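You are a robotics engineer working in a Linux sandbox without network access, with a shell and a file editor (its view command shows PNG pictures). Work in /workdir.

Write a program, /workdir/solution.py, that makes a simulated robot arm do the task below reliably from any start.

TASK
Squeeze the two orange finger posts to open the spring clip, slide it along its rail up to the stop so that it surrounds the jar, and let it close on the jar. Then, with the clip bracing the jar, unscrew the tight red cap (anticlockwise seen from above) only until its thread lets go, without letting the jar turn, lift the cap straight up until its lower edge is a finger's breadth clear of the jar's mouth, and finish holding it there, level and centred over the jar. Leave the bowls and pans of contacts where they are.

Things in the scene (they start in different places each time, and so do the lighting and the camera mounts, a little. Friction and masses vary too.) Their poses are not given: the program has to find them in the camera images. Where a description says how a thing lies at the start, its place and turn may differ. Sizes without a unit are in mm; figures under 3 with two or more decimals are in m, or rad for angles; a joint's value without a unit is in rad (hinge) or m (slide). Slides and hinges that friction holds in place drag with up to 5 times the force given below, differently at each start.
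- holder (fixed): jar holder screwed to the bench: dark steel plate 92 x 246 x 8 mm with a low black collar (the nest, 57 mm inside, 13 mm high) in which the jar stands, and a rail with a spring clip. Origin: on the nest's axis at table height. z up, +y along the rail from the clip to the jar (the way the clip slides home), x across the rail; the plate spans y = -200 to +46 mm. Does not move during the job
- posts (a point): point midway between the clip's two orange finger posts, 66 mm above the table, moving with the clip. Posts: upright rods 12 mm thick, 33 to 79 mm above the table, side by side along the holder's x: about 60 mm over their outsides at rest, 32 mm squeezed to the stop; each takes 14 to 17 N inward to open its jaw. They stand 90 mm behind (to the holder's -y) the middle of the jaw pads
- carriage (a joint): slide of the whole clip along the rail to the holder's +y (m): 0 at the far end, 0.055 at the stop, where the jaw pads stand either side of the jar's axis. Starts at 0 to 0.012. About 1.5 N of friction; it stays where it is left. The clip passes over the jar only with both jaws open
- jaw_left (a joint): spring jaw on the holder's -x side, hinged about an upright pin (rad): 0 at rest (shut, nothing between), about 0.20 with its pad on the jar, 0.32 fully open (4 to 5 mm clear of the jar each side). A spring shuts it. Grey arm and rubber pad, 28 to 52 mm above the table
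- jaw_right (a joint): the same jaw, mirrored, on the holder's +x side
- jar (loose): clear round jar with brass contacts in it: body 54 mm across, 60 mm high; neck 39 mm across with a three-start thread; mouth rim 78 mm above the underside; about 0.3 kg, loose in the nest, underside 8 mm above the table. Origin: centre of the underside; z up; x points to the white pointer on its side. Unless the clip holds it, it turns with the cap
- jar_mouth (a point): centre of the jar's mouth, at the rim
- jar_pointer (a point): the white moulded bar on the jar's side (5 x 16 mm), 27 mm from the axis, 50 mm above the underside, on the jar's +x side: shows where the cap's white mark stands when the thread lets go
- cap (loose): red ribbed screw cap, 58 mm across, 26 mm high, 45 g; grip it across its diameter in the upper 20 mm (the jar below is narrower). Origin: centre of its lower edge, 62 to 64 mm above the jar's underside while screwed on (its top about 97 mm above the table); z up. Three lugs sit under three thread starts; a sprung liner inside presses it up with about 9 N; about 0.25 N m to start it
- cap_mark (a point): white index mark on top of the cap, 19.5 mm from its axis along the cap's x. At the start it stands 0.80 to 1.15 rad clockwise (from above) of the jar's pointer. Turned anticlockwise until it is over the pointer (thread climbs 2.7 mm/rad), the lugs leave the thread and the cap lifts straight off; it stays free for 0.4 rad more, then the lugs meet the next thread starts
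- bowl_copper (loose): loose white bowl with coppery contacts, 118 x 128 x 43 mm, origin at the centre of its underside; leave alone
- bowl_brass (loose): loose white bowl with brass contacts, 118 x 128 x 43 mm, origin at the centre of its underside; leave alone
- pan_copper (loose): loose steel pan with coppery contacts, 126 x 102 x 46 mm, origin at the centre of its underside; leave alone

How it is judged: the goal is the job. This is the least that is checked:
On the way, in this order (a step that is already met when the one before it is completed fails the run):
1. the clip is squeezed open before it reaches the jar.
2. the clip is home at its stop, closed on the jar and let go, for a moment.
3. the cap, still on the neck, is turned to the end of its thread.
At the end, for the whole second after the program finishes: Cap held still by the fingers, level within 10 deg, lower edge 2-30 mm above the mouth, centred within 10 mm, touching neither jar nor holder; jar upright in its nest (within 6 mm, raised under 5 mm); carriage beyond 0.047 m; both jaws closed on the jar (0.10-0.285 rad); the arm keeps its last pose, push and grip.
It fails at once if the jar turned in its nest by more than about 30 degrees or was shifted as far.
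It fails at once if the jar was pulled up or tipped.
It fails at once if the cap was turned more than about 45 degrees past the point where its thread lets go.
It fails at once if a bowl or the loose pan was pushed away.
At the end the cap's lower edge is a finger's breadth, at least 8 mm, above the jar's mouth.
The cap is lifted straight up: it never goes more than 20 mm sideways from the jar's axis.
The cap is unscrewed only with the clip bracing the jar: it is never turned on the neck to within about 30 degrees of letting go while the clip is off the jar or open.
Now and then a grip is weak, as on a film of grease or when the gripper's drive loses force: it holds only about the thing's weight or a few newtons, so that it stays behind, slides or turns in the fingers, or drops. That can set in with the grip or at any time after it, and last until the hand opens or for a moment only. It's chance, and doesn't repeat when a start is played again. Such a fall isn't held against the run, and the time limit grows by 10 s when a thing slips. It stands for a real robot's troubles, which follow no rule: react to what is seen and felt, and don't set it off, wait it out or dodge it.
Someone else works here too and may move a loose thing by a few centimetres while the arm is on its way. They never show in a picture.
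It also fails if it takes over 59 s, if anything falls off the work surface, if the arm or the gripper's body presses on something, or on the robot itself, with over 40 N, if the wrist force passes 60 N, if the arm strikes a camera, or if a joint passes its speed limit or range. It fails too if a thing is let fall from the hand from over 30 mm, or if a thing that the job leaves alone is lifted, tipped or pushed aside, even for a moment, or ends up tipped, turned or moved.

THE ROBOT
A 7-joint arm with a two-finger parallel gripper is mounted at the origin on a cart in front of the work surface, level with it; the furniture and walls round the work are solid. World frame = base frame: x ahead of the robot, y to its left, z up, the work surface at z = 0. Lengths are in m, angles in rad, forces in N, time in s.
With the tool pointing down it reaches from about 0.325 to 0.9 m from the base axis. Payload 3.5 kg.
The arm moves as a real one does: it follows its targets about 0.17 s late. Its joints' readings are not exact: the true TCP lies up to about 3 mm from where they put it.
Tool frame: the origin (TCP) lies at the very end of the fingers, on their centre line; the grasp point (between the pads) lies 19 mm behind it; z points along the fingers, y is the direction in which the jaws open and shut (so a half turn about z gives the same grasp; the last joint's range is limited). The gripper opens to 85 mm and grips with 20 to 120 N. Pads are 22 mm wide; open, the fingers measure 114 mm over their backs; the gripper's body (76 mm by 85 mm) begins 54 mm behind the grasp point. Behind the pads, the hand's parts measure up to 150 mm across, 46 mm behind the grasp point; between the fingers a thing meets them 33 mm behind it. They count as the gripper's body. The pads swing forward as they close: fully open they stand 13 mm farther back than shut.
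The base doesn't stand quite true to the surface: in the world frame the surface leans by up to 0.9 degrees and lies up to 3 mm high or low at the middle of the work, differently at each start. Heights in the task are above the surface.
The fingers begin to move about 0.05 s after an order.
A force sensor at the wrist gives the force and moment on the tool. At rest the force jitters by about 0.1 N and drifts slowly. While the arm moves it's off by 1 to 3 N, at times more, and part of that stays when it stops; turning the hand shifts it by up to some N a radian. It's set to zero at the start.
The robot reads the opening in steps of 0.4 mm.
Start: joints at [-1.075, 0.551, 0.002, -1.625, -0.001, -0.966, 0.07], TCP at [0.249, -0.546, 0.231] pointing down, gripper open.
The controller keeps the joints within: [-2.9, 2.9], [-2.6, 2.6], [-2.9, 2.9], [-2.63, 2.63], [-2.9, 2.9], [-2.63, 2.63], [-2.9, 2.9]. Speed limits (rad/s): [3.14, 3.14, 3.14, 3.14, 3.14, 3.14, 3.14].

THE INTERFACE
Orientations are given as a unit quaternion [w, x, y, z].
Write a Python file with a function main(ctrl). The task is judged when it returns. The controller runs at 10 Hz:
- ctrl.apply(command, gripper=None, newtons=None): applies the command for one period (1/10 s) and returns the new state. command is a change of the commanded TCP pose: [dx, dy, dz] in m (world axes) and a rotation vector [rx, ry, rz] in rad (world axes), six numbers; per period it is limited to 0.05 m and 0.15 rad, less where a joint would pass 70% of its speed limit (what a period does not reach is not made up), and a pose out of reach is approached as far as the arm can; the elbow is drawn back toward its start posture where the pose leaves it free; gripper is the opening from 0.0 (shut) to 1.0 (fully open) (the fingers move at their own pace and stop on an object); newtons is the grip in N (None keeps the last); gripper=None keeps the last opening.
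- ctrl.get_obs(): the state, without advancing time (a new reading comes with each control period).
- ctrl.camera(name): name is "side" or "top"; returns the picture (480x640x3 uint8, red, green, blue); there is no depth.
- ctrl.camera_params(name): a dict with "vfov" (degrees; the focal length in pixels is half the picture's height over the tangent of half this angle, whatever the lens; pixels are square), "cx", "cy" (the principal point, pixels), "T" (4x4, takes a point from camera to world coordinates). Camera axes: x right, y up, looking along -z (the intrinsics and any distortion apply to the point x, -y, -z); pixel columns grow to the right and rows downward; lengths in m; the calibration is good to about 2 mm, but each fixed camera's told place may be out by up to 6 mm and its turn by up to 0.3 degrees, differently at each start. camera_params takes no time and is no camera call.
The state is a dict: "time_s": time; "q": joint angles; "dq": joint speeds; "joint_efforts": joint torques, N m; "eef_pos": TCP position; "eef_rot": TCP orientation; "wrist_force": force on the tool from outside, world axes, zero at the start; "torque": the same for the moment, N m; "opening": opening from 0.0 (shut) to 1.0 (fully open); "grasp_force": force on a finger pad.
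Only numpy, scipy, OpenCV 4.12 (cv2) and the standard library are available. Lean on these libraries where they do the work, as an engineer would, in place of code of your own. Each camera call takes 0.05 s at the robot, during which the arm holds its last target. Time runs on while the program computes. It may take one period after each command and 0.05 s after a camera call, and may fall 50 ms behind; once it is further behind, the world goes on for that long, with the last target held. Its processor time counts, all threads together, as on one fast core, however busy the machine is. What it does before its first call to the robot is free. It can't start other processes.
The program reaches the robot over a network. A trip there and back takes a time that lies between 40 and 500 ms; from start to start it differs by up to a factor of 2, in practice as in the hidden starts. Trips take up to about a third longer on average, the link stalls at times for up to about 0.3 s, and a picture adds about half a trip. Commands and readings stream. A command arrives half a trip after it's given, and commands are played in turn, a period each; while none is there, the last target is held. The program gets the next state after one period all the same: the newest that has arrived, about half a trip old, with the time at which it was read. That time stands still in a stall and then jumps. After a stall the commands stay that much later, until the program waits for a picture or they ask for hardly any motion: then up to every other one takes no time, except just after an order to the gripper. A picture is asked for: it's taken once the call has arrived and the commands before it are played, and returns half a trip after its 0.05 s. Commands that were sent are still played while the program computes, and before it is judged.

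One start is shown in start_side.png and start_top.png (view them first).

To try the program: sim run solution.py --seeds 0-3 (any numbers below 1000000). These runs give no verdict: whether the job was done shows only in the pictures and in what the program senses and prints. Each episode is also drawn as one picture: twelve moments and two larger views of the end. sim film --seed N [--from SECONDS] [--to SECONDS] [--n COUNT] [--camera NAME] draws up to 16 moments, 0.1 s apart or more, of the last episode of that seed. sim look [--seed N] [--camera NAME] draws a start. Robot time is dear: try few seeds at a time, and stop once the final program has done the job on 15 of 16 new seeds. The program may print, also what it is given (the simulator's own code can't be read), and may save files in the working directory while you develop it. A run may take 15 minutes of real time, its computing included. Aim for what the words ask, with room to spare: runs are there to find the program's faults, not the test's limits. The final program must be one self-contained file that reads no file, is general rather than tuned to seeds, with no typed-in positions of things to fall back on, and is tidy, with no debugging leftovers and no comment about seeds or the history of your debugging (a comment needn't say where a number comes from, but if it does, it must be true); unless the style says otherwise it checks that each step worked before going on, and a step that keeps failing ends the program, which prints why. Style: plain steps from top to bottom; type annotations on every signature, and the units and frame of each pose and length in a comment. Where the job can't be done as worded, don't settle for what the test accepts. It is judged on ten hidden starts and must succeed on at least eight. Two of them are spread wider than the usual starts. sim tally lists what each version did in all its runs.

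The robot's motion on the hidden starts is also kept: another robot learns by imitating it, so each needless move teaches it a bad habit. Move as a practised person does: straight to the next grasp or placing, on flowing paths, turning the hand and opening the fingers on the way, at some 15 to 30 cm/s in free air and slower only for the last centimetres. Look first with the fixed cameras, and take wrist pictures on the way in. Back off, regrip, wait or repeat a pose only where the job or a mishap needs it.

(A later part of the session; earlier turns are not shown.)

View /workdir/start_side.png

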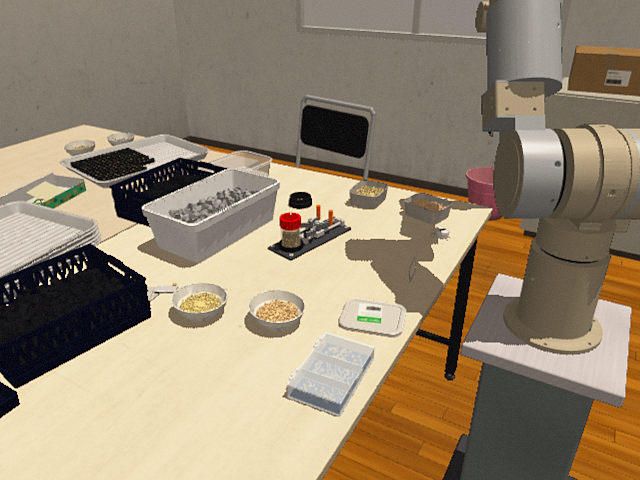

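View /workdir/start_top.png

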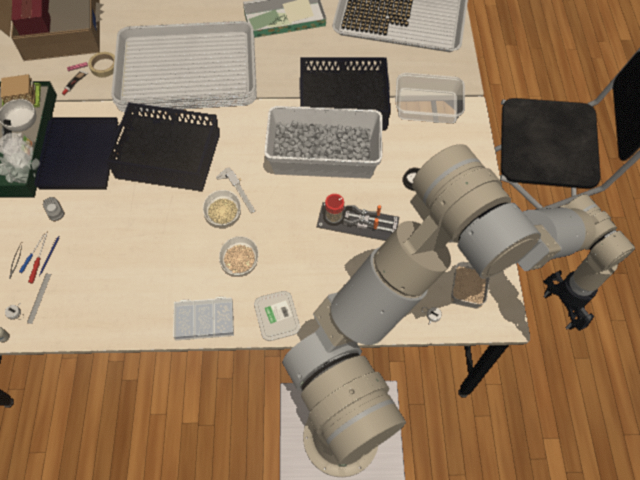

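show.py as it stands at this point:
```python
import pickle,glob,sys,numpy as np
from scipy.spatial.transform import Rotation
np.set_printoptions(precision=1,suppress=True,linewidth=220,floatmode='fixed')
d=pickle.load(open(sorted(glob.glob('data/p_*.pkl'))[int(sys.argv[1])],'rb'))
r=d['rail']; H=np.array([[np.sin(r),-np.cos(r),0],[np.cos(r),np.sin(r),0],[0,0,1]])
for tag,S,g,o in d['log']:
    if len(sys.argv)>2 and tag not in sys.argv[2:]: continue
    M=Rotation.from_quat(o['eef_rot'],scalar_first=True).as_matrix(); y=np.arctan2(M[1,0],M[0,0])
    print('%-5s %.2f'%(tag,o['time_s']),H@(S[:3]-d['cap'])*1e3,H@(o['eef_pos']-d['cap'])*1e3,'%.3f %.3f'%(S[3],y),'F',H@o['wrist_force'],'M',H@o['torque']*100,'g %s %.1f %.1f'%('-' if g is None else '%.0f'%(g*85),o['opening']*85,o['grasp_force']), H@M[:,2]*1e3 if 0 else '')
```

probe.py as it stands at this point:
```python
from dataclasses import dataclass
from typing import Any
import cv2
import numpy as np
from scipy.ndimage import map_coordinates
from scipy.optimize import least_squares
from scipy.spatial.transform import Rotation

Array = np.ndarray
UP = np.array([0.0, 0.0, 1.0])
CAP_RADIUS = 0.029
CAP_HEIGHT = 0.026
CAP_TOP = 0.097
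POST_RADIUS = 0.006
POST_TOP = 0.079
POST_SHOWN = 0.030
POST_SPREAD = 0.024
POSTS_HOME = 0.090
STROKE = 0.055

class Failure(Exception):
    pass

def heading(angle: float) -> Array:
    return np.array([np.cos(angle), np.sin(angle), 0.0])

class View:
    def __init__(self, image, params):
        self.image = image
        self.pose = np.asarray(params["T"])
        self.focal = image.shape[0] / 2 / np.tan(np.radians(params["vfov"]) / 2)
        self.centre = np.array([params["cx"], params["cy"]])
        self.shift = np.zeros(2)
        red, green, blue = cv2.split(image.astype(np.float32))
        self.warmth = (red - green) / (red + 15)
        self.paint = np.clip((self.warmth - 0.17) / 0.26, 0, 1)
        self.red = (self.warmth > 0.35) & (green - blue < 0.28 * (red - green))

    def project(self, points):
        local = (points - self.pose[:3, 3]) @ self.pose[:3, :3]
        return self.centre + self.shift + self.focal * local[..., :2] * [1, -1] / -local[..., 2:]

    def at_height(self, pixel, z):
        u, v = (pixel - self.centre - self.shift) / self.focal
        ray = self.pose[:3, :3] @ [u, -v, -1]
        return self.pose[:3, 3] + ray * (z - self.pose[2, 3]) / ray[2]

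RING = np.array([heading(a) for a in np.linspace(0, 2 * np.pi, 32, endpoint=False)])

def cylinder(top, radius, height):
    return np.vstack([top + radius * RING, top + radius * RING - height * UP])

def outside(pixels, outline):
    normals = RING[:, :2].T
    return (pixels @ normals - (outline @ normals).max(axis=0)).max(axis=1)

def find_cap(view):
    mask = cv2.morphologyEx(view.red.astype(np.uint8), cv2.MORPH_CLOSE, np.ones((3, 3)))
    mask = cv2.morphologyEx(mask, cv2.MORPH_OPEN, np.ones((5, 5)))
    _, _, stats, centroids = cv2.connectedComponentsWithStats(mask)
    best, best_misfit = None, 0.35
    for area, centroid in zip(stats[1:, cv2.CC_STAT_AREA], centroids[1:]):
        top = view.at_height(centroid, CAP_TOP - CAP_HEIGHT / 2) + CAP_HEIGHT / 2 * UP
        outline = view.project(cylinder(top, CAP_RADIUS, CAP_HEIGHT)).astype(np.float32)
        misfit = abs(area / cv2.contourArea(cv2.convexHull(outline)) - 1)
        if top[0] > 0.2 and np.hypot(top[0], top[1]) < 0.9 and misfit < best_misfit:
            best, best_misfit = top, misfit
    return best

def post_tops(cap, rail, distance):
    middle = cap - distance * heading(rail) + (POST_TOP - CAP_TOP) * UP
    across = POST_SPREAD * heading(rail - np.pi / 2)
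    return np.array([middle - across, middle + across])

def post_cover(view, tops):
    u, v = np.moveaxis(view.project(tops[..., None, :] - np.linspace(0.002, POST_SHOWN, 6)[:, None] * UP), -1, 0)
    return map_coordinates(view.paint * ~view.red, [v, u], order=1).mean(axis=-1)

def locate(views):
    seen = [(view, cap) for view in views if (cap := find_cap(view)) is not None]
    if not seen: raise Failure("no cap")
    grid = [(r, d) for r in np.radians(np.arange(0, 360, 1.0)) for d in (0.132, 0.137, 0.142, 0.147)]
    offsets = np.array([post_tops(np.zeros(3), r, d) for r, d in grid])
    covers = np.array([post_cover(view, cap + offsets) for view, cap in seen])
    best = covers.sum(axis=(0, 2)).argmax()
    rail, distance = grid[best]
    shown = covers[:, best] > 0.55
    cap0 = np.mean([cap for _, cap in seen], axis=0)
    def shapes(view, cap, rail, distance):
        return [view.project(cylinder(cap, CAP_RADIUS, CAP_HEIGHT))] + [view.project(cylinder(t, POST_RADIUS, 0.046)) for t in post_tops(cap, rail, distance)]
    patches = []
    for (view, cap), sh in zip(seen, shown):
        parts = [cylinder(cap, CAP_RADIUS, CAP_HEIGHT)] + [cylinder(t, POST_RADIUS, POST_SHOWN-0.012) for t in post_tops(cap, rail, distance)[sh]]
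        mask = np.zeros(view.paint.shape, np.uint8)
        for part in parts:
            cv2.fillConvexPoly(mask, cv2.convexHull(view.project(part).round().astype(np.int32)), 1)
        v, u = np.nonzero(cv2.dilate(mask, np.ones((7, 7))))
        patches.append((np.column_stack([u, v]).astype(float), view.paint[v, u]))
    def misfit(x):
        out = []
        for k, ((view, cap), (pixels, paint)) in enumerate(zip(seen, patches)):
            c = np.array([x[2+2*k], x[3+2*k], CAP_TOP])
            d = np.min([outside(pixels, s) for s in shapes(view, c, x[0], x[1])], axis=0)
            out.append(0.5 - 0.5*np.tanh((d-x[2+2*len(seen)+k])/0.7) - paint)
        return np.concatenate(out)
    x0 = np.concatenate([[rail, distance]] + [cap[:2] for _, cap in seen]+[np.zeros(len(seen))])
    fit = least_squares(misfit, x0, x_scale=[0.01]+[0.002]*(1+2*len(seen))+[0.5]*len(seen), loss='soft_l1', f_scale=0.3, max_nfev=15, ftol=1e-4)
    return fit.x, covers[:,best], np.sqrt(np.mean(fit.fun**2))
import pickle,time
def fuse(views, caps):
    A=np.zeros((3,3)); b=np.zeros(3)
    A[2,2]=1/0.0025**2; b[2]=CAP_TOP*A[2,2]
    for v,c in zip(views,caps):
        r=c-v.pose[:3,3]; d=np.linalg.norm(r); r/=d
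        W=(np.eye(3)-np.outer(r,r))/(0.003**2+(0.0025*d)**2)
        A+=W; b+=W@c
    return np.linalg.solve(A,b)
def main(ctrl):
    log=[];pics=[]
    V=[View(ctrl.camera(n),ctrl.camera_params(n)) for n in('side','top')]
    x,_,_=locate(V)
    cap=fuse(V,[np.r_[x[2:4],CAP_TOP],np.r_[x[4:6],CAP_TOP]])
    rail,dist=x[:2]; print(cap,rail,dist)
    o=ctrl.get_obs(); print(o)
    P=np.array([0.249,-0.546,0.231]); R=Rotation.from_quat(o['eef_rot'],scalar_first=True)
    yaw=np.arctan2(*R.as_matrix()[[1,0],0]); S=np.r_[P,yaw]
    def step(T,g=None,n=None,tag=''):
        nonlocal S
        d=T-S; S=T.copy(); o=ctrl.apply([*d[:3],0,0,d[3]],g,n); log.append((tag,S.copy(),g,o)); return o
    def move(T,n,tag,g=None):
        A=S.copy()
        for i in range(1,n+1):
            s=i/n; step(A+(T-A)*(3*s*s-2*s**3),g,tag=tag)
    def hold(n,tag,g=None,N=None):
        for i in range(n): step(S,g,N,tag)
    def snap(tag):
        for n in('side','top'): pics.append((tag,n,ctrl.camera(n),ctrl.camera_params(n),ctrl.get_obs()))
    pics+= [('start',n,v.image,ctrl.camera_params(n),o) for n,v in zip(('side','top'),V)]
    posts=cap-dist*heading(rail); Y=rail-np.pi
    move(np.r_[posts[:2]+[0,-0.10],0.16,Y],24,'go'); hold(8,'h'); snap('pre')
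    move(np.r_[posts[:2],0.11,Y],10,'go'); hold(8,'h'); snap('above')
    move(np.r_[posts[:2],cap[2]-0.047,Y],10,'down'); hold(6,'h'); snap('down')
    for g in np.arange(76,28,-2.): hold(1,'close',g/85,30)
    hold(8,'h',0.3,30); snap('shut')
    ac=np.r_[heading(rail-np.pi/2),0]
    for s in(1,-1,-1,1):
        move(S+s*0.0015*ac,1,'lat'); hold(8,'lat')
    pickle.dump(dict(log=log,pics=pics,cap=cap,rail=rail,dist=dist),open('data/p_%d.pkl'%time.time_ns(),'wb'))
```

```bash
cd /workdir; cat > exp_body.py <<'E'
import pickle,time
BARS=((11,46,13,46,52,7),(7,49,14,55,59,12),(13,67,55,61.5,105,13),(15,50,60,7,92,14),(7,66,103,24,101,14))
def hand_parts():
    out=[np.vstack([RING*0.021-UP*0.076,RING*0.0385-UP*0.135])]
    for hx,y0,b0,y1,b1,t in BARS:
        d=np.array([y1-y0,b1-b0]);n=np.array([-d[1],d[0]])/np.linalg.norm(d)*t/2
        for s in(1,-1):
            out.append(np.array([[x,s*(y+k*n[0]),-(b+k*n[1])] for x in(-hx,hx) for y,b in((y0,b0),(y1,b1)) for k in(-1,1)])/1e3)
    return out
def hand_shift(view,state):
    Z,M=4,8
    R=Rotation.from_quat(state['eef_rot'],scalar_first=True)
    outl=[view.project(R.apply(p)+state['eef_pos']) for p in hand_parts()]
    wrist=view.project(R.apply(cylinder(-0.135*UP,0.042,0.1))+state['eef_pos'])
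    lo=np.vstack(outl).min(0).astype(int)-5; size=np.vstack(outl).max(0).astype(int)+5-lo
    def draw(ps):
        im=np.zeros(size[::-1]*Z,np.float32)
        for p in ps: cv2.fillConvexPoly(im,cv2.convexHull(((p-lo+.5)*Z-.5).round().astype(np.int32)),1)
        return im
    T=draw(outl); W=cv2.dilate(T,np.ones((8*Z+1,8*Z+1)))*(1-draw([wrist]))
    patch=cv2.getRectSubPix(view.image[...,0],tuple(size+2*M),tuple(lo+(size-1)/2),patchType=cv2.CV_32F)
    patch=cv2.resize(patch,None,fx=Z,fy=Z)
    a,b=np.percentile(patch,[8,65]); dark=np.clip((b-patch)/(b-a)*2-.5,0,1).astype(np.float32)
    _,sc,_,loc=cv2.minMaxLoc(cv2.matchTemplate(dark,T,cv2.TM_CCOEFF_NORMED,mask=W))
    return np.array(loc)/Z-M,sc
def fuse(views, caps, sig):
    A=np.zeros((3,3)); b=np.zeros(3)
    A[2,2]=1/0.0025**2; b[2]=CAP_TOP*A[2,2]
    for v,c,s in zip(views,caps,sig):
        r=c-v.pose[:3,3]; d=np.linalg.norm(r); r/=d
        W=(np.eye(3)-np.outer(r,r))/s**2
        A+=W; b+=W@c
    return np.linalg.solve(A,b)
def back(w): return 0.92*(0.057-np.sqrt(0.057**2-(w/2-0.0048)**2))
def main(ctrl):
    log=[];pics=[]
    V=[View(ctrl.camera(n),ctrl.camera_params(n)) for n in('side','top')]
    o=ctrl.get_obs()
    x,_,_=locate(V)
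    px=[v.project(np.r_[c,CAP_TOP]) for v,c in zip(V,(x[2:4],x[4:6]))]
    est=lambda sig: fuse(V,[v.at_height(p,CAP_TOP) for v,p in zip(V,px)],sig)
    c0=est([.0045,.006])
    V[1].shift,sc=hand_shift(V[1],o)
    cap=c1=est([.0045,.002])
    rail,dist=x[:2]; print(V[1].shift,sc,rail,dist)
    S=np.array([0.249,-0.546,0.231,-1.143])
    def step(T,g=None,n=None,tag=''):
        nonlocal S,o
        d=T-S; S=T.copy(); o=ctrl.apply([*d[:3],0,0,d[3]],None if g is None else g/.085,n); log.append((tag,S.copy(),None if g is None else g/.085,o)); return o
    def move(T,n,tag,g=None):
        A=S.copy()
        for i in range(1,n+1):
            s=i/n; step(A+(T-A)*(3*s*s-2*s**3),g,tag=tag)
    def hold(n,tag,g=None,N=None):
        for i in range(n): step(S,g,N,tag)
    def snap(tag,cams=('side',)):
        for n in cams: pics.append((tag,n,ctrl.camera(n),ctrl.camera_params(n),ctrl.get_obs()))
    pics+= [('start',n,v.image,ctrl.camera_params(n),o) for n,v in zip(('side','top'),V)]
    al=heading(rail); ac=heading(rail-np.pi/2)
    posts=cap-dist*al; Y=rail-np.pi
    move(np.r_[posts[:2],0.09,Y],32,'go'); hold(3,'h'); snap('above',('side','top'))
    V[0].shift,sc=hand_shift(View(pics[-2][2],pics[-2][3]),pics[-2][4]); cap=est([.001,.002])
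    H=np.array([ac,al,UP]); print('side',V[0].shift,sc,'raw',H@(c0-cap)*1e3,'top only',H@(c1-cap)*1e3,'z',cap[2], 'resid px',[v.project(cap)-p for v,p in zip(V,px)])
    posts=cap-dist*al
    move(np.r_[posts[:2],cap[2]-0.049,Y],7,'down'); hold(2,'h')
    F0=o['wrist_force']; w=0.085
    def give(axes,gain=(3e-5,3e-5,1.5e-5)):
        return np.r_[H.T@(H@(o['wrist_force']-F0)*np.array(gain)*axes),0]
    for g in np.linspace(.079,.025,10):
        if o['opening']>0.85: F0=o['wrist_force']
        step(S+give([1,1,1])+[0,0,back(min(w,.062))-back(min(g,.062)),0],g,40,'close'); w=g
    for i in range(8): step(S+give([1,1,1]),tag='sq')
    n=14; L=dist-0.09+0.009
    s=np.linspace(0,1,n+1); s=3*s*s-2*s**3
    for d in np.diff(s)*L: step(S+give([1,0,1])+np.r_[al*d,0],tag='slide')
    for i in range(8): step(S+give([1,0,1]),tag='stop')
    home=o['eef_pos']; print('home',H@(home-cap)*1e3)
    snap('home')
    A=S.copy()
    for i,g in enumerate(np.linspace(.035,.085,6)): step(A-np.r_[al*min(i+1,3)*.0015,0],g,tag='rel')
    tgt=cap+ac*((home-cap)@ac)
    move(np.r_[tgt[:2],cap[2]-0.024,Y],10,'tocap'); hold(5,'h'); snap('cap')
    F0=o['wrist_force']
    for g in np.linspace(.075,.045,6): step(S+give([1,1,1]),g,50,'grip')
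    for i in range(8): step(S+give([1,1,1]),tag='grip')
    for i in range(40): step(S+give([1,1,0])+[0,0,.0027*.03,.03],tag='turn')
    hold(8,'h'); snap('turned')
    for i in range(30):
        step(S+give([1,1,0])+[0,0,.001,0],tag='lift')
        if (o['wrist_force']-F0)[2]<-10: print('snag'); break
    hold(6,'h'); snap('end')
    pickle.dump(dict(log=log,pics=pics,cap=cap,rail=rail,dist=dist),open('data/p_%d.pkl'%time.time_ns(),'wb'))
E
cat vis.py exp_body.py > probe.py; sim run probe.py --seeds 0; python3 show.py -1 close sq slide stop rel tocap grip turn h lift| cut -c1-160
```

```text
seed 0: ran (23.36 s, 0.12 s of it while the program computed)
  peaks (forces smoothed over 0.04 s; joint_speed as a share of its limit): {'wrist_N': 21.19, 'joint_speed': 0.26}
  printed:
    [ 2.25 -1.25] 0.8961031436920166 1.225045713006409 0.13229261752936944
    side [0.25 2.  ] 0.779766321182251 raw [ 2.2822846  -2.01009344 -0.75763434] top only [ 1.08065841  0.805772   -0.33145396] z 0.09645522711961155 resid px [array([-0.1362593 , -0.12648139]), array([0.10058425, 0.55429708])]
    home [  1.40821283 -90.24263495 -42.76405662]
seed 0 drawn, picture: /workdir/pics/film_17_0.png
1 run
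h     3.79 [   1.1 -131.5   -6.5] [  -1.0 -137.4   -4.8] -1.917 -1.906 F [ 2.4 -0.4 -0.1] M [ 3.1 -6.6  1.4] g - 85.0 0.0 
h     3.89 [   1.1 -131.5   -6.5] [   0.2 -133.7   -5.7] -1.917 -1.912 F [ 2.4 -0.0 -0.7] M [ 2.8 -8.5  0.9] g - 85.0 0.0 
h     3.99 [   1.1 -131.5   -6.5] [   0.6 -132.3   -6.0] -1.917 -1.915 F [ 2.0 -0.1  0.0] M [-0.6 -6.0  1.1] g - 85.0 0.0 
h     5.19 [   0.0 -132.3  -49.0] [  -0.3 -132.3  -43.0] -1.917 -1.917 F [ 2.2 -1.5 -0.7] M [ 0.3 -6.8  0.5] g - 85.0 0.0 
h     5.28 [   0.0 -132.3  -49.0] [  -0.5 -132.4  -46.8] -1.917 -1.917 F [ 2.6 -0.5 -0.7] M [ 0.5 -8.2 -0.6] g - 85.0 0.0 
close 5.39 [   0.0 -132.3  -49.0] [  -0.1 -132.4  -48.1] -1.917 -1.917 F [ 1.9 -0.1 -0.4] M [ 0.3 -7.4 -0.1] g 79 85.0 0.0 
close 5.49 [   0.0 -132.3  -49.0] [   0.0 -132.3  -48.6] -1.917 -1.916 F [ 2.4 -0.4 -0.1] M [-0.7 -9.3 -1.0] g 73 80.0 0.0 
close 5.58 [   0.0 -132.3  -49.0] [  -0.2 -132.3  -48.8] -1.917 -1.916 F [ 2.2 -0.3 -0.6] M [-0.7 -7.5  0.4] g 67 75.7 0.0 
close 5.69 [   0.0 -132.3  -48.8] [  -0.1 -132.3  -48.7] -1.917 -1.916 F [ 2.2 -0.3 -0.2] M [-0.4 -8.3  0.7] g 61 67.7 0.0 
close 5.78 [   0.0 -132.3  -47.5] [  -0.0 -132.3  -48.6] -1.917 -1.917 F [ 1.9 -0.7  1.1] M [ -7.3 -26.0   0.8] g 55 62.3 0.9 
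close 5.89 [  -0.0 -132.3  -46.3] [   1.8 -132.8  -47.5] -1.917 -1.915 F [ 3.4 -3.1 10.6] M [-33.9  -3.2  10.8] g 49 55.8 11.8 
close 5.98 [   0.0 -132.4  -45.2] [   1.6 -133.4  -46.6] -1.917 -1.916 F [ 2.3 -4.3 17.1] M [-76.8 -12.7   0.2] g 43 50.8 13.3 
close 6.09 [   0.0 -132.5  -44.2] [   1.5 -133.8  -45.5] -1.917 -1.917 F [ 2.5 -3.9 11.6] M [-73.3 -14.8   2.2] g 37 44.7 14.4 
close 6.18 [   0.0 -132.6  -43.4] [   1.3 -133.9  -44.8] -1.917 -1.917 F [ 2.3 -4.7 13.1] M [-78.8 -26.8  -2.1] g 31 39.6 15.4 
close 6.29 [   0.0 -132.8  -42.8] [   1.1 -133.9  -43.9] -1.917 -1.917 F [ 2.6 -5.2  8.2] M [-78.7 -30.9  -0.8] g 25 32.8 16.7 
sq    6.40 [   0.0 -132.9  -42.6] [   1.6 -133.6  -43.1] -1.917 -1.917 F [ 5.3 -3.8 -2.1] M [-75.6 -48.7   2.4] g - 28.1 41.5 
sq    6.49 [   0.1 -133.0  -42.7] [   1.4 -133.2  -43.1] -1.917 -1.917 F [ 6.5 -3.9 -4.6] M [ -69.3 -102.2    1.6] g - 28.1 41.4 
sq    6.58 [   0.3 -133.1  -42.7] [   1.4 -133.2  -43.0] -1.917 -1.917 F [ 7.1 -4.1 -6.4] M [ -75.4 -113.7   -0.5] g - 28.1 41.3 
sq    6.69 [   0.4 -133.2  -42.8] [   1.4 -133.2  -43.0] -1.917 -1.916 F [ 7.5 -3.6 -7.6] M [ -68.0 -123.4   -0.4] g - 28.1 41.3 
sq    6.79 [   0.6 -133.3  -42.9] [   1.4 -133.2  -43.0] -1.917 -1.916 F [ 7.3 -3.4 -7.5] M [ -64.8 -122.8    0.1] g - 28.1 41.3 
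sq    6.89 [   0.7 -133.4  -43.0] [   1.4 -133.2  -43.0] -1.917 -1.916 F [ 7.1 -3.3 -6.5] M [ -57.6 -118.1   -0.9] g - 28.1 41.3 
sq    6.98 [   0.9 -133.5  -43.1] [   1.4 -133.2  -43.0] -1.917 -1.916 F [ 6.6 -2.9 -5.8] M [ -51.6 -111.6   -0.8] g - 28.1 41.3 
sq    7.09 [   1.0 -133.6  -43.2] [   1.5 -133.2  -43.1] -1.917 -1.916 F [ 5.9 -2.5 -4.9] M [ -46.2 -102.1   -0.1] g - 28.1 41.4 
slide 7.19 [   1.1 -132.8  -43.2] [   1.5 -133.2  -43.1] -1.917 -1.916 F [ 6.1 -2.3 -4.8] M [ -42.3 -101.4   -0.6] g - 28.1 41.4 
slide 7.29 [   1.2 -130.7  -43.3] [   1.5 -133.2  -43.1] -1.917 -1.916 F [ 5.9 -2.1 -5.7] M [ -40.2 -104.8   -0.8] g - 28.1 41.4 
slide 7.38 [   1.3 -127.5  -43.4] [   1.4 -133.2  -43.0] -1.917 -1.917 F [ 6.7 -3.2 -6.1] M [ -56.9 -113.5   -1.4] g - 28.1 41.3 
slide 7.49 [   1.5 -123.4  -43.5] [   1.4 -133.2  -43.0] -1.917 -1.918 F [ 7.0 -4.5 -5.5] M [ -82.7 -123.2    0.3] g - 28.1 41.4 
slide 7.59 [   1.6 -118.6  -43.5] [   1.4 -131.7  -43.0] -1.917 -1.919 F [ 7.4 -5.2 -7.9] M [ -93.5 -130.2    4.0] g - 28.1 41.3 
slide 7.69 [   1.8 -113.4  -43.7] [   1.4 -128.0  -42.9] -1.917 -1.919 F [ 6.7 -4.8 -7.9] M [ -93.4 -124.4    3.9] g - 28.1 41.2 
slide 7.78 [   1.9 -107.9  -43.8] [   1.4 -124.3  -42.9] -1.917 -1.919 F [ 6.7 -4.5 -7.3] M [ -91.3 -116.5    3.4] g - 28.1 41.3 
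slide 7.90 [   2.0 -102.5  -43.9] [   1.4 -118.7  -42.9] -1.917 -1.919 F [ 5.6 -4.5 -4.7] M [ -91.0 -105.5    3.0] g - 28.1 41.4 
slide 7.98 [  2.1 -97.2 -43.9] [   1.4 -114.4  -42.9] -1.917 -1.919 F [ 4.8 -5.7 -3.8] M [-93.1 -95.6   3.2] g - 28.1 41.4 
slide 8.09 [  2.2 -92.5 -44.0] [   1.4 -108.6  -42.9] -1.917 -1.919 F [ 4.5 -4.8 -1.8] M [-90.5 -86.8   3.7] g - 28.1 41.5 
slide 8.18 [  2.3 -88.4 -44.0] [   1.4 -103.8  -42.9] -1.917 -1.919 F [ 4.0 -4.8 -0.9] M [-90.4 -79.5   2.2] g - 28.1 41.6 
slide 8.28 [  2.3 -85.1 -44.0] [  1.4 -98.7 -42.9] -1.917 -1.919 F [ 4.1 -5.0 -0.1] M [-90.8 -72.3   2.3] g - 28.1 41.6 
slide 8.39 [  2.4 -83.0 -44.0] [  1.5 -93.5 -42.9] -1.917 -1.918 F [ 2.7 -5.5  3.3] M [-89.4 -46.7   4.2] g - 28.1 41.8 
slide 8.47 [  2.4 -82.3 -43.9] [  1.5 -90.4 -42.9] -1.917 -1.917 F [  2.6 -11.3   5.1] M [-211.3  -39.3    1.9] g - 28.1 41.8 
stop  8.59 [  2.4 -82.3 -43.8] [  1.4 -90.3 -42.8] -1.917 -1.919 F [  2.9 -16.3   5.5] M [-300.9  -57.5    3.1] g - 28.1 41.9 
stop  8.69 [  2.4 -82.3 -43.8] [  1.4 -90.3 -42.8] -1.917 -1.920 F [  2.8 -17.5   5.6] M [-318.5  -57.4    4.6] g - 28.1 41.9 
stop  8.79 [  2.5 -82.3 -43.7] [  1.4 -90.3 -42.8] -1.917 -1.920 F [  3.0 -18.2   6.1] M [-332.0  -59.5    5.6] g - 28.1 41.9 
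stop  8.89 [  2.5 -82.3 -43.6] [  1.4 -90.3 -42.8] -1.917 -1.920 F [  2.9 -19.5   6.8] M [-354.1  -62.9    3.9] g - 28.1 42.0 
stop  8.99 [  2.5 -82.3 -43.5] [  1.4 -90.3 -42.8] -1.917 -1.919 F [  2.8 -20.3   7.7] M [-370.0  -61.0    2.5] g - 28.1 42.0 
stop  9.09 [  2.5 -82.3 -43.3] [  1.4 -90.3 -42.8] -1.917 -1.919 F [  2.3 -20.5   7.1] M [-375.2  -55.4    3.2] g - 28.1 42.0 
stop  9.18 [  2.5 -82.3 -43.2] [  1.4 -90.3 -42.8] -1.917 -1.919 F [  2.3 -20.6   6.3] M [-374.2  -56.0    4.6] g - 28.1 42.0 
stop  9.30 [  2.5 -82.3 -43.1] [  1.4 -90.2 -42.8] -1.917 -1.919 F [  2.8 -20.6   5.3] M [-375.6  -64.5    5.3] g - 28.1 41.9 
rel   9.58 [  2.5 -83.8 -43.1] [  1.4 -90.2 -42.7] -1.917 -1.920 F [  3.3 -20.5   3.3] M [-374.2  -75.5    3.9] g 35 28.1 41.8 
rel   9.69 [  2.5 -85.3 -43.1] [  0.5 -90.0 -43.4] -1.917 -1.920 F [  2.7 -19.4   1.2] M [-354.8  -67.0   -0.4] g 45 34.9 16.6 
rel   9.78 [  2.5 -86.8 -43.1] [  0.4 -89.5 -43.7] -1.917 -1.920 F [  4.8 -16.1  -7.2] M [-289.6 -119.3   -5.6] g 55 39.6 13.5 
rel   9.88 [  2.5 -86.8 -43.1] [  0.7 -82.1 -43.6] -1.917 -1.914 F [ 1.4  1.5 -0.1] M [17.8 -2.5  0.6] g 65 50.8 0.0 
rel   9.98 [  2.5 -86.8 -43.1] [  1.4 -84.2 -43.3] -1.917 -1.916 F [ 1.5 -0.8 -0.4] M [-3.8 -9.2 -0.0] g 75 60.9 0.0 
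rel   10.07 [  2.5 -86.8 -43.1] [  1.7 -85.2 -43.1] -1.917 -1.916 F [ 2.1 -0.2 -0.1] M [ 1.3 -8.1  2.1] g 85 68.5 0.0 
tocap 10.18 [  2.5 -84.4 -42.6] [  2.1 -86.3 -42.8] -1.917 -1.916 F [ 2.1 -0.1 -0.1] M [ 0.8 -8.5  0.7] g - 79.6 0.0 
tocap 10.26 [  2.4 -77.8 -41.1] [  2.3 -86.7 -42.8] -1.917 -1.917 F [ 1.9 -0.4 -0.3] M [-0.6 -7.3 -0.7] g - 85.0 0.0 
tocap 10.38 [  2.3 -68.0 -39.0] [  2.3 -86.0 -42.7] -1.917 -1.918 F [ 2.3 -0.7 -0.3] M [-3.3 -8.4 -0.6] g - 85.0 0.0 
tocap 10.47 [  2.1 -56.2 -36.4] [  2.2 -82.5 -41.8] -1.917 -1.919 F [ 2.6 -0.7  0.0] M [-3.5 -6.0 -0.2] g - 85.0 0.0 
tocap 10.58 [  2.0 -43.4 -33.6] [  2.4 -73.2 -39.8] -1.917 -1.918 F [ 2.2 -0.9  0.4] M [-1.7 -8.4 -1.8] g - 85.0 0.0 
tocap 10.68 [  1.8 -30.6 -30.7] [  2.3 -62.2 -37.3] -1.917 -1.917 F [ 3.0 -0.4  1.3] M [ 1.3 -7.3  1.4] g - 85.0 0.0 
tocap 10.78 [  1.7 -18.7 -28.1] [  2.2 -50.7 -34.4] -1.917 -1.916 F [ 1.4 -1.9 -0.1] M [ 0.5 -6.1 -1.0] g - 85.0 0.0 
tocap 10.88 [  1.5  -9.0 -26.0] [  2.1 -38.1 -31.6] -1.917 -1.916 F [ 2.3 -0.7  0.4] M [ 2.3 -7.3 -0.9] g - 85.0 0.0 
tocap 10.98 [  1.4  -2.4 -24.5] [  1.8 -25.9 -29.3] -1.917 -1.915 F [ 2.6 -0.5 -0.2] M [ 0.7 -7.3 -1.5] g - 85.0 0.0 
tocap 11.08 [  1.4  -0.0 -24.0] [  1.5 -15.2 -27.1] -1.917 -1.915 F [ 2.4 -0.7 -1.0] M [ 3.3 -6.3  0.1] g - 85.0 0.0 
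h     11.18 [  1.4  -0.0 -24.0] [  1.4  -7.6 -25.5] -1.917 -1.915 F [ 1.1 -0.1 -0.5] M [ 3.0 -6.0  1.5] g - 85.0 0.0 
h     11.28 [  1.4  -0.0 -24.0] [  1.3  -2.6 -24.5] -1.917 -1.915 F [ 1.6 -0.2  0.2] M [ 3.9 -6.3 -0.5] g - 85.0 0.0 
h     11.38 [  1.4  -0.0 -24.0] [  1.3  -1.0 -24.0] -1.917 -1.916 F [ 2.0 -0.5 -0.2] M [-0.2 -8.1  1.0] g - 85.0 0.0 
h     11.48 [  1.4  -0.0 -24.0] [  1.2  -0.9 -24.1] -1.917 -1.917 F [ 2.1 -0.4 -0.6] M [-0.8 -7.2 -0.6] g - 85.0 0.0 
h     11.58 [  1.4  -0.0 -24.0] [  1.0  -0.1 -24.1] -1.917 -1.916 F [ 2.1 -0.2 -0.3] M [-0.2 -7.2 -0.5] g - 85.0 0.0 
grip  11.88 [  1.4  -0.0 -24.0] [  1.6   0.3 -23.6] -1.917 -1.916 F [ 2.2 -0.4 -0.3] M [ 0.7 -7.0 -0.9] g 75 85.0 0.0 
grip  11.99 [  1.4  -0.0 -24.0] [  1.4   0.1 -23.6] -1.917 -1.916 F [ 2.3 -0.2 -0.2] M [ 0.6 -7.8  0.4] g 69 77.5 0.0 
grip  12.09 [  1.4  -0.0 -24.0] [  1.3   0.0 -23.7] -1.917 -1.916 F [ 2.5 -0.1 -0.3] M [ 2.8 -5.5 -0.8] g 63 69.5 0.0 
grip  12.18 [  1.4  -0.0 -24.0] [  1.2  -0.0 -23.7] -1.917 -1.917 F [ 2.4 -0.4 -0.5] M [ 0.2 -7.7 -0.2] g 57 64.5 0.0 
grip  12.30 [  1.4  -0.0 -24.0] [  1.5   0.0 -23.5] -1.917 -1.916 F [ 0.7 -0.1  2.3] M [-3.6 21.8  6.4] g 51 57.3 8.1 
grip  12.39 [  1.4  -0.0 -24.0] [  1.3   0.0 -23.2] -1.917 -1.917 F [ 0.8 -0.1  3.7] M [ 2.7 16.0  1.5] g 45 56.2 52.1 
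grip  12.48 [  1.4   0.0 -23.9] [  1.3   0.0 -23.2] -1.917 -1.917 F [ 0.6 -0.2  4.7] M [-0.7 20.3  0.3] g - 56.2 52.1 
grip  12.59 [  1.3   0.0 -23.8] [  1.3   0.0 -23.3] -1.917 -1.917 F [ 0.4 -0.2  5.4] M [-0.9 22.8 -0.6] g - 56.2 52.1 
grip  12.67 [  1.3   0.0 -23.7] [  1.3   0.0 -23.3] -1.917 -1.917 F [ 0.5 -0.4  5.4] M [-0.0 20.2  2.5] g - 56.2 52.1 
grip  12.79 [  1.2  -0.0 -23.7] [  1.3   0.0 -23.2] -1.917 -1.917 F [ 0.9 -0.1  4.8] M [ 0.5 16.5 -0.3] g - 56.2 52.1 
grip  12.89 [  1.2   0.0 -23.6] [  1.3   0.0 -23.2] -1.917 -1.917 F [ 1.0 -0.3  4.7] M [-1.8 13.8  0.9] g - 56.2 52.1 
grip  12.99 [  1.2  -0.0 -23.5] [  1.3   0.0 -23.2] -1.917 -1.917 F [ 1.3 -0.3  4.7] M [-1.4 11.5 -0.7] g - 56.2 52.1 
grip  13.09 [  1.1  -0.0 -23.4] [  1.3   0.0 -23.2] -1.917 -1.917 F [ 1.4 -0.2  4.1] M [-4.1  7.1 -0.7] g - 56.2 52.1 
grip  13.19 [  1.1  -0.0 -23.4] [  1.3   0.0 -23.2] -1.917 -1.917 F [ 1.8 -0.2  3.8] M [-3.6 -0.6  0.7] g - 56.2 52.1 
turn  13.28 [  1.1  -0.0 -23.3] [  1.2   0.0 -23.2] -1.887 -1.917 F [ 2.0 -0.3  3.1] M [-1.4 -4.9 -0.0] g - 56.2 52.2 
turn  13.39 [  1.1  -0.0 -23.2] [  1.2   0.0 -23.2] -1.857 -1.914 F [ 2.5 -0.5  3.0] M [-6.0 -9.9 -3.9] g - 56.2 52.2 
turn  13.47 [  1.1  -0.0 -23.1] [  1.1   0.0 -23.1] -1.827 -1.901 F [ 1.5 -0.5  3.2] M [-4.3 -5.8 -4.5] g - 56.2 52.2 
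turn  13.58 [  1.1  -0.0 -23.0] [  1.0   0.0 -23.0] -1.797 -1.874 F [ 1.9 -0.4  2.4] M [-2.3 -4.9 -5.7] g - 56.2 52.3 
turn  13.67 [  1.1  -0.0 -23.0] [  0.9   0.0 -22.9] -1.767 -1.850 F [ 1.8 -0.3  2.1] M [ 1.2 -3.5 -6.5] g - 56.2 52.4 
turn  13.78 [  1.1  -0.0 -22.9] [  0.8  -0.0 -22.9] -1.737 -1.816 F [ 1.4 -0.2  2.3] M [ 1.8 -0.3 -6.2] g - 56.2 52.4 
turn  13.89 [  1.1  -0.0 -22.8] [  0.8  -0.0 -22.8] -1.707 -1.784 F [ 1.2 -0.1  1.6] M [ 3.1  2.1 -8.2] g - 56.2 52.5 
turn  13.99 [  1.0  -0.0 -22.7] [  0.9  -0.0 -22.7] -1.677 -1.754 F [ 0.5 -0.1  2.4] M [ 2.8  2.3 -8.0] g - 56.2 52.5 
turn  14.08 [  1.0  -0.0 -22.6] [  0.9  -0.1 -22.6] -1.647 -1.726 F [0.7 0.2 2.1] M [ 2.2  4.0 -7.9] g - 56.2 52.5 
turn  14.19 [  1.0  -0.0 -22.6] [  0.9  -0.1 -22.5] -1.617 -1.694 F [ 0.8 -0.1  1.3] M [ 2.2  4.7 -6.4] g - 56.2 52.6 
turn  14.28 [  0.9  -0.0 -22.5] [  0.9  -0.1 -22.4] -1.587 -1.666 F [ 0.9 -0.0  1.1] M [ 3.9  6.1 -4.4] g - 56.2 52.6 
turn  14.39 [  0.9   0.0 -22.4] [  0.8  -0.1 -22.3] -1.557 -1.633 F [ 1.0 -0.2  1.0] M [ 1.6  4.4 -7.5] g - 56.2 52.7 
turn  14.48 [  0.9   0.0 -22.3] [  0.8  -0.1 -22.2] -1.527 -1.606 F [0.5 0.0 1.1] M [ 0.1  5.3 -6.1] g - 56.2 52.7 
turn  14.59 [  0.8   0.0 -22.2] [  0.7  -0.1 -22.2] -1.497 -1.573 F [0.5 0.1 0.7] M [ 3.0  7.9 -6.7] g - 56.2 52.7 
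turn  14.69 [  0.8   0.0 -22.2] [  0.7  -0.1 -22.1] -1.467 -1.543 F [ 0.3 -0.1  0.7] M [ 1.8 10.7 -5.4] g - 56.2 52.7 
turn  14.79 [  0.7   0.0 -22.1] [  0.7  -0.1 -22.0] -1.437 -1.514 F [ 0.2 -0.2  1.0] M [-0.4 10.4 -5.8] g - 56.2 52.7 
turn  14.89 [  0.7   0.0 -22.0] [  0.6  -0.1 -21.9] -1.407 -1.483 F [ 0.0 -0.7  0.4] M [-1.6 11.6 -5.5] g - 56.2 52.7 
turn  14.99 [  0.6   0.0 -21.9] [  0.6  -0.1 -21.8] -1.377 -1.453 F [-0.2 -0.3  0.5] M [-2.0 10.8 -6.7] g - 56.2 52.7 
turn  15.09 [  0.5   0.0 -21.8] [  0.6  -0.0 -21.7] -1.347 -1.423 F [-0.7 -0.0  0.6] M [-1.6 10.5 -4.8] g - 56.2 52.8 
turn  15.19 [  0.4   0.0 -21.7] [  0.6  -0.0 -21.7] -1.317 -1.394 F [0.2 0.1 0.4] M [-1.3  6.4 -6.5] g - 56.2 52.8 
turn  15.29 [  0.4   0.0 -21.7] [  0.5   0.0 -21.6] -1.287 -1.364 F [-0.2  0.1 -0.4] M [ 1.1  2.8 -6.5] g - 56.2 52.9 
turn  15.38 [  0.3   0.0 -21.6] [  0.5   0.0 -21.5] -1.257 -1.336 F [ 0.2 -0.6 -0.3] M [-2.4  3.1 -7.5] g - 56.2 52.9 
turn  15.49 [  0.3   0.0 -21.5] [  0.4   0.0 -21.4] -1.227 -1.304 F [-0.2 -0.4 -0.3] M [ 0.4 -0.1 -8.7] g - 55.8 53.0 
turn  15.59 [  0.2   0.0 -21.4] [  0.4  -0.0 -21.3] -1.197 -1.273 F [ 0.5 -0.7 -0.6] M [-2.2 -3.4 -6.1] g - 55.8 53.0 
turn  15.69 [  0.2   0.0 -21.3] [  0.3  -0.0 -21.2] -1.167 -1.243 F [ 0.6 -0.5 -1.4] M [-1.7 -4.6 -5.8] g - 55.8 53.0 
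turn  15.79 [  0.1   0.0 -21.3] [  0.2  -0.0 -21.1] -1.137 -1.213 F [ 0.6 -0.0 -1.1] M [-3.9 -2.4 -5.4] g - 55.8 53.0 
turn  15.89 [  0.1   0.0 -21.2] [  0.2  -0.0 -21.1] -1.107 -1.183 F [ 0.3 -0.3 -1.0] M [-3.6 -0.8 -7.0] g - 55.8 53.1 
turn  15.98 [  0.0   0.0 -21.1] [  0.1  -0.1 -21.0] -1.077 -1.156 F [-0.1 -0.4 -0.6] M [-4.6  1.4 -5.7] g - 55.8 53.1 
turn  16.08 [ -0.0   0.0 -21.0] [ -0.0  -0.1 -20.9] -1.047 -1.126 F [ 0.2 -0.7 -0.4] M [-6.3  4.5 -4.9] g - 55.8 53.1 
turn  16.18 [ -0.1  -0.0 -20.9] [ -0.1  -0.1 -20.8] -1.017 -1.096 F [-0.7 -1.0  0.2] M [-9.3 10.8 -4.9] g - 55.8 53.1 
turn  16.28 [ -0.2  -0.0 -20.9] [ -0.2  -0.1 -20.7] -0.987 -1.066 F [-0.8 -1.1  0.2] M [-11.4  14.7  -5.1] g - 55.8 53.1 
turn  16.38 [ -0.3  -0.1 -20.8] [ -0.2  -0.1 -20.6] -0.957 -1.036 F [-1.4 -1.5  0.2] M [-10.0  12.7  -7.5] g - 55.8 53.2 
turn  16.50 [ -0.4  -0.1 -20.7] [ -0.2  -0.1 -20.6] -0.927 -1.001 F [-0.8 -0.8 -0.2] M [-11.8   7.4  -5.4] g - 55.8 53.1 
turn  16.57 [ -0.5  -0.1 -20.6] [ -0.2  -0.1 -20.5] -0.897 -0.980 F [-0.9 -1.1 -0.7] M [-10.5   4.2  -5.9] g - 55.8 53.1 
turn  16.69 [ -0.6  -0.1 -20.5] [ -0.2  -0.1 -20.5] -0.867 -0.952 F [-1.3 -0.9 -1.0] M [-13.7   0.4  -7.8] g - 55.8 53.1 
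turn  16.79 [ -0.7  -0.2 -20.4] [ -0.3  -0.1 -20.4] -0.837 -0.925 F [-0.3 -1.3 -1.3] M [-14.4  -7.9  -6.5] g - 55.8 53.1 
turn  16.88 [ -0.7  -0.2 -20.4] [ -0.3  -0.2 -20.3] -0.807 -0.898 F [ 0.5 -1.3 -0.9] M [-16.1 -11.8  -5.3] g - 55.8 53.1 
turn  16.99 [ -0.8  -0.2 -20.3] [ -0.3  -0.2 -20.1] -0.777 -0.866 F [ 0.2 -1.8 -0.8] M [-19.2 -15.1  -5.0] g - 55.8 53.1 
turn  17.08 [ -0.8  -0.3 -20.2] [ -0.4  -0.2 -20.0] -0.747 -0.838 F [ 0.3 -1.9  1.1] M [-24.3 -14.4  -3.4] g - 55.8 53.2 
turn  17.19 [ -0.9  -0.3 -20.1] [ -0.2  -0.2 -19.5] -0.717 -0.806 F [-0.0 -1.9  2.6] M [-24.6 -11.4  -0.1] g - 55.8 53.4 
h     17.29 [ -0.9  -0.3 -20.1] [ -0.3  -0.1 -19.4] -0.717 -0.776 F [-0.3 -1.8  3.1] M [-24.4 -15.3  -1.2] g - 55.8 53.4 
h     17.39 [ -0.9  -0.3 -20.1] [ -0.4  -0.1 -19.5] -0.717 -0.746 F [ 0.3 -1.6  3.0] M [-22.3 -20.5  -0.1] g - 55.8 53.4 
h     17.49 [ -0.9  -0.3 -20.1] [ -0.5  -0.1 -19.5] -0.717 -0.726 F [ 0.3 -2.1  2.9] M [-30.9 -25.0  -4.4] g - 55.8 53.4 
h     17.59 [ -0.9  -0.3 -20.1] [ -0.6  -0.2 -19.4] -0.717 -0.719 F [ 0.5 -1.2  2.3] M [-16.8 -33.2  -1.1] g - 55.8 53.4 
h     17.68 [ -0.9  -0.3 -20.1] [ -0.6  -0.2 -19.3] -0.717 -0.717 F [-0.3 -1.4  3.0] M [-18.1 -21.6  -1.6] g - 55.8 53.4 
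h     17.77 [ -0.9  -0.3 -20.1] [ -0.6  -0.2 -19.5] -0.717 -0.717 F [-0.1 -1.5  3.3] M [-24.0 -20.4  -1.4] g - 55.8 53.4 
h     17.88 [ -0.9  -0.3 -20.1] [ -0.6  -0.2 -19.6] -0.717 -0.716 F [ 0.1 -1.6  3.5] M [-22.8 -26.0  -2.2] g - 55.8 53.4 
h     17.98 [ -0.9  -0.3 -20.1] [ -0.6  -0.2 -19.7] -0.717 -0.716 F [ 0.3 -1.7  3.6] M [-24.1 -30.4  -1.6] g - 55.8 53.4 
lift  18.30 [ -0.9  -0.4 -19.1] [ -0.7  -0.2 -19.7] -0.717 -0.716 F [ 1.3 -1.7  3.9] M [-25.3 -42.9   0.3] g - 55.8 53.4 
lift  18.38 [ -0.9  -0.4 -18.1] [ -0.7  -0.2 -19.7] -0.717 -0.716 F [ 1.2 -1.6  3.9] M [-22.9 -46.8  -1.4] g - 55.8 53.4 
lift  18.52 [ -1.0  -0.4 -17.1] [ -1.1  -0.2 -19.4] -0.717 -0.716 F [ 1.3 -1.4  2.6] M [-14.8 -44.8   1.7] g - 55.8 53.4 
lift  18.61 [ -1.0  -0.5 -16.1] [ -1.3  -0.3 -19.0] -0.717 -0.716 F [ 1.1 -1.1  2.0] M [-14.1 -45.8   1.0] g - 55.8 53.4 
lift  18.73 [ -1.0  -0.5 -15.1] [ -1.6  -0.4 -18.2] -0.717 -0.716 F [ 1.1 -0.9  0.6] M [-10.8 -41.1   0.2] g - 55.8 53.3 
lift  18.80 [ -1.1  -0.5 -14.1] [ -1.7  -0.4 -17.4] -0.717 -0.716 F [ 0.8 -0.6 -0.4] M [-12.1 -36.8   1.6] g - 55.8 53.1 
lift  18.93 [ -1.1  -0.5 -13.1] [ -1.8  -0.5 -16.0] -0.717 -0.716 F [ 0.9 -0.9 -1.3] M [-12.7 -30.7   0.5] g - 55.8 53.1 
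lift  19.01 [ -1.1  -0.6 -12.1] [ -2.0  -0.7 -15.0] -0.717 -0.717 F [-0.2 -1.5 -1.3] M [-15.7 -14.7   2.0] g - 55.8 53.1 
lift  19.12 [ -1.2  -0.6 -11.1] [ -1.9  -0.5 -13.7] -0.717 -0.716 F [-0.6 -1.0 -0.5] M [-5.3 -5.4  1.1] g - 55.8 53.2 
lift  19.23 [ -1.3  -0.6 -10.1] [ -1.7  -0.2 -12.5] -0.717 -0.716 F [-1.0 -0.3 -0.3] M [-0.2 -1.1 -0.2] g - 55.8 53.2 
lift  19.32 [-1.4 -0.6 -9.1] [ -1.7  -0.3 -11.6] -0.717 -0.716 F [-1.1 -0.4 -0.9] M [-0.0  3.9  1.5] g - 55.8 53.2 
lift  19.42 [-1.5 -0.6 -8.1] [ -1.6  -0.4 -10.5] -0.717 -0.716 F [-1.1 -0.3 -0.8] M [-0.1  4.2  1.7] g - 55.8 53.2 
lift  19.52 [-1.6 -0.6 -7.1] [-1.6 -0.5 -9.4] -0.717 -0.716 F [-0.9 -0.4 -0.6] M [1.1 4.6 0.8] g - 55.8 53.2 
lift  19.62 [-1.6 -0.6 -6.1] [-1.6 -0.5 -8.4] -0.717 -0.717 F [-1.0  0.2 -0.7] M [ 0.5  3.8 -0.1] g - 55.8 53.2 
lift  19.73 [-1.7 -0.6 -5.1] [-1.7 -0.6 -7.4] -0.717 -0.717 F [-1.3 -0.2 -0.5] M [-0.0  4.4  1.1] g - 55.8 53.2 
lift  19.81 [-1.8 -0.6 -4.1] [-1.7 -0.6 -6.5] -0.717 -0.717 F [-0.9 -0.2 -0.7] M [1.2 4.4 1.8] g - 55.8 53.2 
lift  19.93 [-1.9 -0.6 -3.1] [-1.8 -0.6 -5.4] -0.717 -0.717 F [-1.1 -0.3 -0.4] M [ 1.5  4.9 -0.5] g - 55.8 53.2 
lift  20.02 [-2.0 -0.6 -2.1] [-1.9 -0.6 -4.4] -0.717 -0.717 F [-1.2 -0.2 -0.5] M [0.1 3.7 0.6] g - 55.8 53.2 
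lift  20.10 [-2.1 -0.6 -1.1] [-2.0 -0.6 -3.7] -0.717 -0.717 F [-0.9 -0.4 -0.6] M [1.8 4.3 1.7] g - 55.8 53.2 
lift  20.23 [-2.2 -0.6 -0.1] [-2.1 -0.6 -2.4] -0.717 -0.717 F [-1.4 -0.2 -0.6] M [1.6 5.2 1.1] g - 55.8 53.2 
lift  20.32 [-2.3 -0.6  0.9] [-2.1 -0.6 -1.5] -0.717 -0.717 F [-0.9 -0.2 -0.6] M [ 1.3  4.5 -0.6] g - 55.8 53.2 
lift  20.43 [-2.4 -0.6  1.9] [-2.2 -0.6 -0.4] -0.717 -0.717 F [-1.0 -0.3 -0.7] M [1.7 3.5 1.1] g - 55.8 53.2 
lift  20.52 [-2.5 -0.6  2.9] [-2.3 -0.6  0.6] -0.717 -0.717 F [-0.9 -0.5 -0.6] M [0.1 2.7 0.8] g - 55.8 53.2 
lift  20.62 [-2.6 -0.6  3.9] [-2.4 -0.6  1.6] -0.717 -0.717 F [-0.8 -0.2 -0.9] M [ 3.1  2.9 -0.2] g - 55.8 53.2 
lift  20.72 [-2.7 -0.6  4.9] [-2.5 -0.6  2.5] -0.717 -0.717 F [-1.0 -0.3 -0.9] M [2.7 2.6 2.5] g - 55.8 53.2 
lift  20.82 [-2.8 -0.6  5.9] [-2.6 -0.6  3.6] -0.717 -0.717 F [-1.2 -0.5 -0.6] M [0.5 4.1 0.5] g - 55.8 53.2 
lift  20.93 [-2.9 -0.6  6.9] [-2.7 -0.6  4.6] -0.717 -0.717 F [-1.3 -0.5 -1.0] M [1.6 5.8 0.6] g - 55.8 53.2 
lift  21.02 [-3.0 -0.6  7.9] [-2.8 -0.6  5.6] -0.717 -0.717 F [-1.3 -0.1 -0.6] M [-0.1  4.3  0.9] g - 55.8 53.2 
lift  21.11 [-3.1 -0.6  8.9] [-2.9 -0.6  6.4] -0.717 -0.717 F [-0.7 -0.1 -0.3] M [0.3 4.5 0.3] g - 55.8 53.2 
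lift  21.22 [-3.1 -0.6  9.9] [-3.0 -0.6  7.5] -0.717 -0.717 F [-0.6 -0.3 -0.3] M [0.8 5.6 2.6] g - 55.8 53.2 
h     21.32 [-3.1 -0.6  9.9] [-3.1 -0.6  8.6] -0.717 -0.717 F [-1.0 -0.2 -0.7] M [0.6 5.1 1.7] g - 55.8 53.2 
h     21.42 [-3.1 -0.6  9.9] [-3.1 -0.6  9.5] -0.717 -0.717 F [-1.3  0.1 -0.4] M [ 0.1  4.4 -0.0] g - 55.8 53.2 
h     21.53 [-3.1 -0.6  9.9] [-3.1 -0.6 10.1] -0.717 -0.717 F [-1.3  0.1 -0.5] M [0.5 5.0 1.5] g - 55.8 53.2 
h     21.62 [-3.1 -0.6  9.9] [-3.2 -0.6 10.2] -0.717 -0.717 F [-1.2  0.0 -0.8] M [2.0 4.6 0.8] g - 55.8 53.2 
h     21.73 [-3.1 -0.6  9.9] [-3.1 -0.5 10.5] -0.717 -0.717 F [-1.0 -0.0 -0.5] M [0.5 4.3 1.9] g - 55.8 53.2 
h     21.82 [-3.1 -0.6  9.9] [-3.1 -0.5 10.7] -0.717 -0.717 F [-0.8  0.0 -0.7] M [1.4 5.1 1.3] g - 55.8 53.2
```

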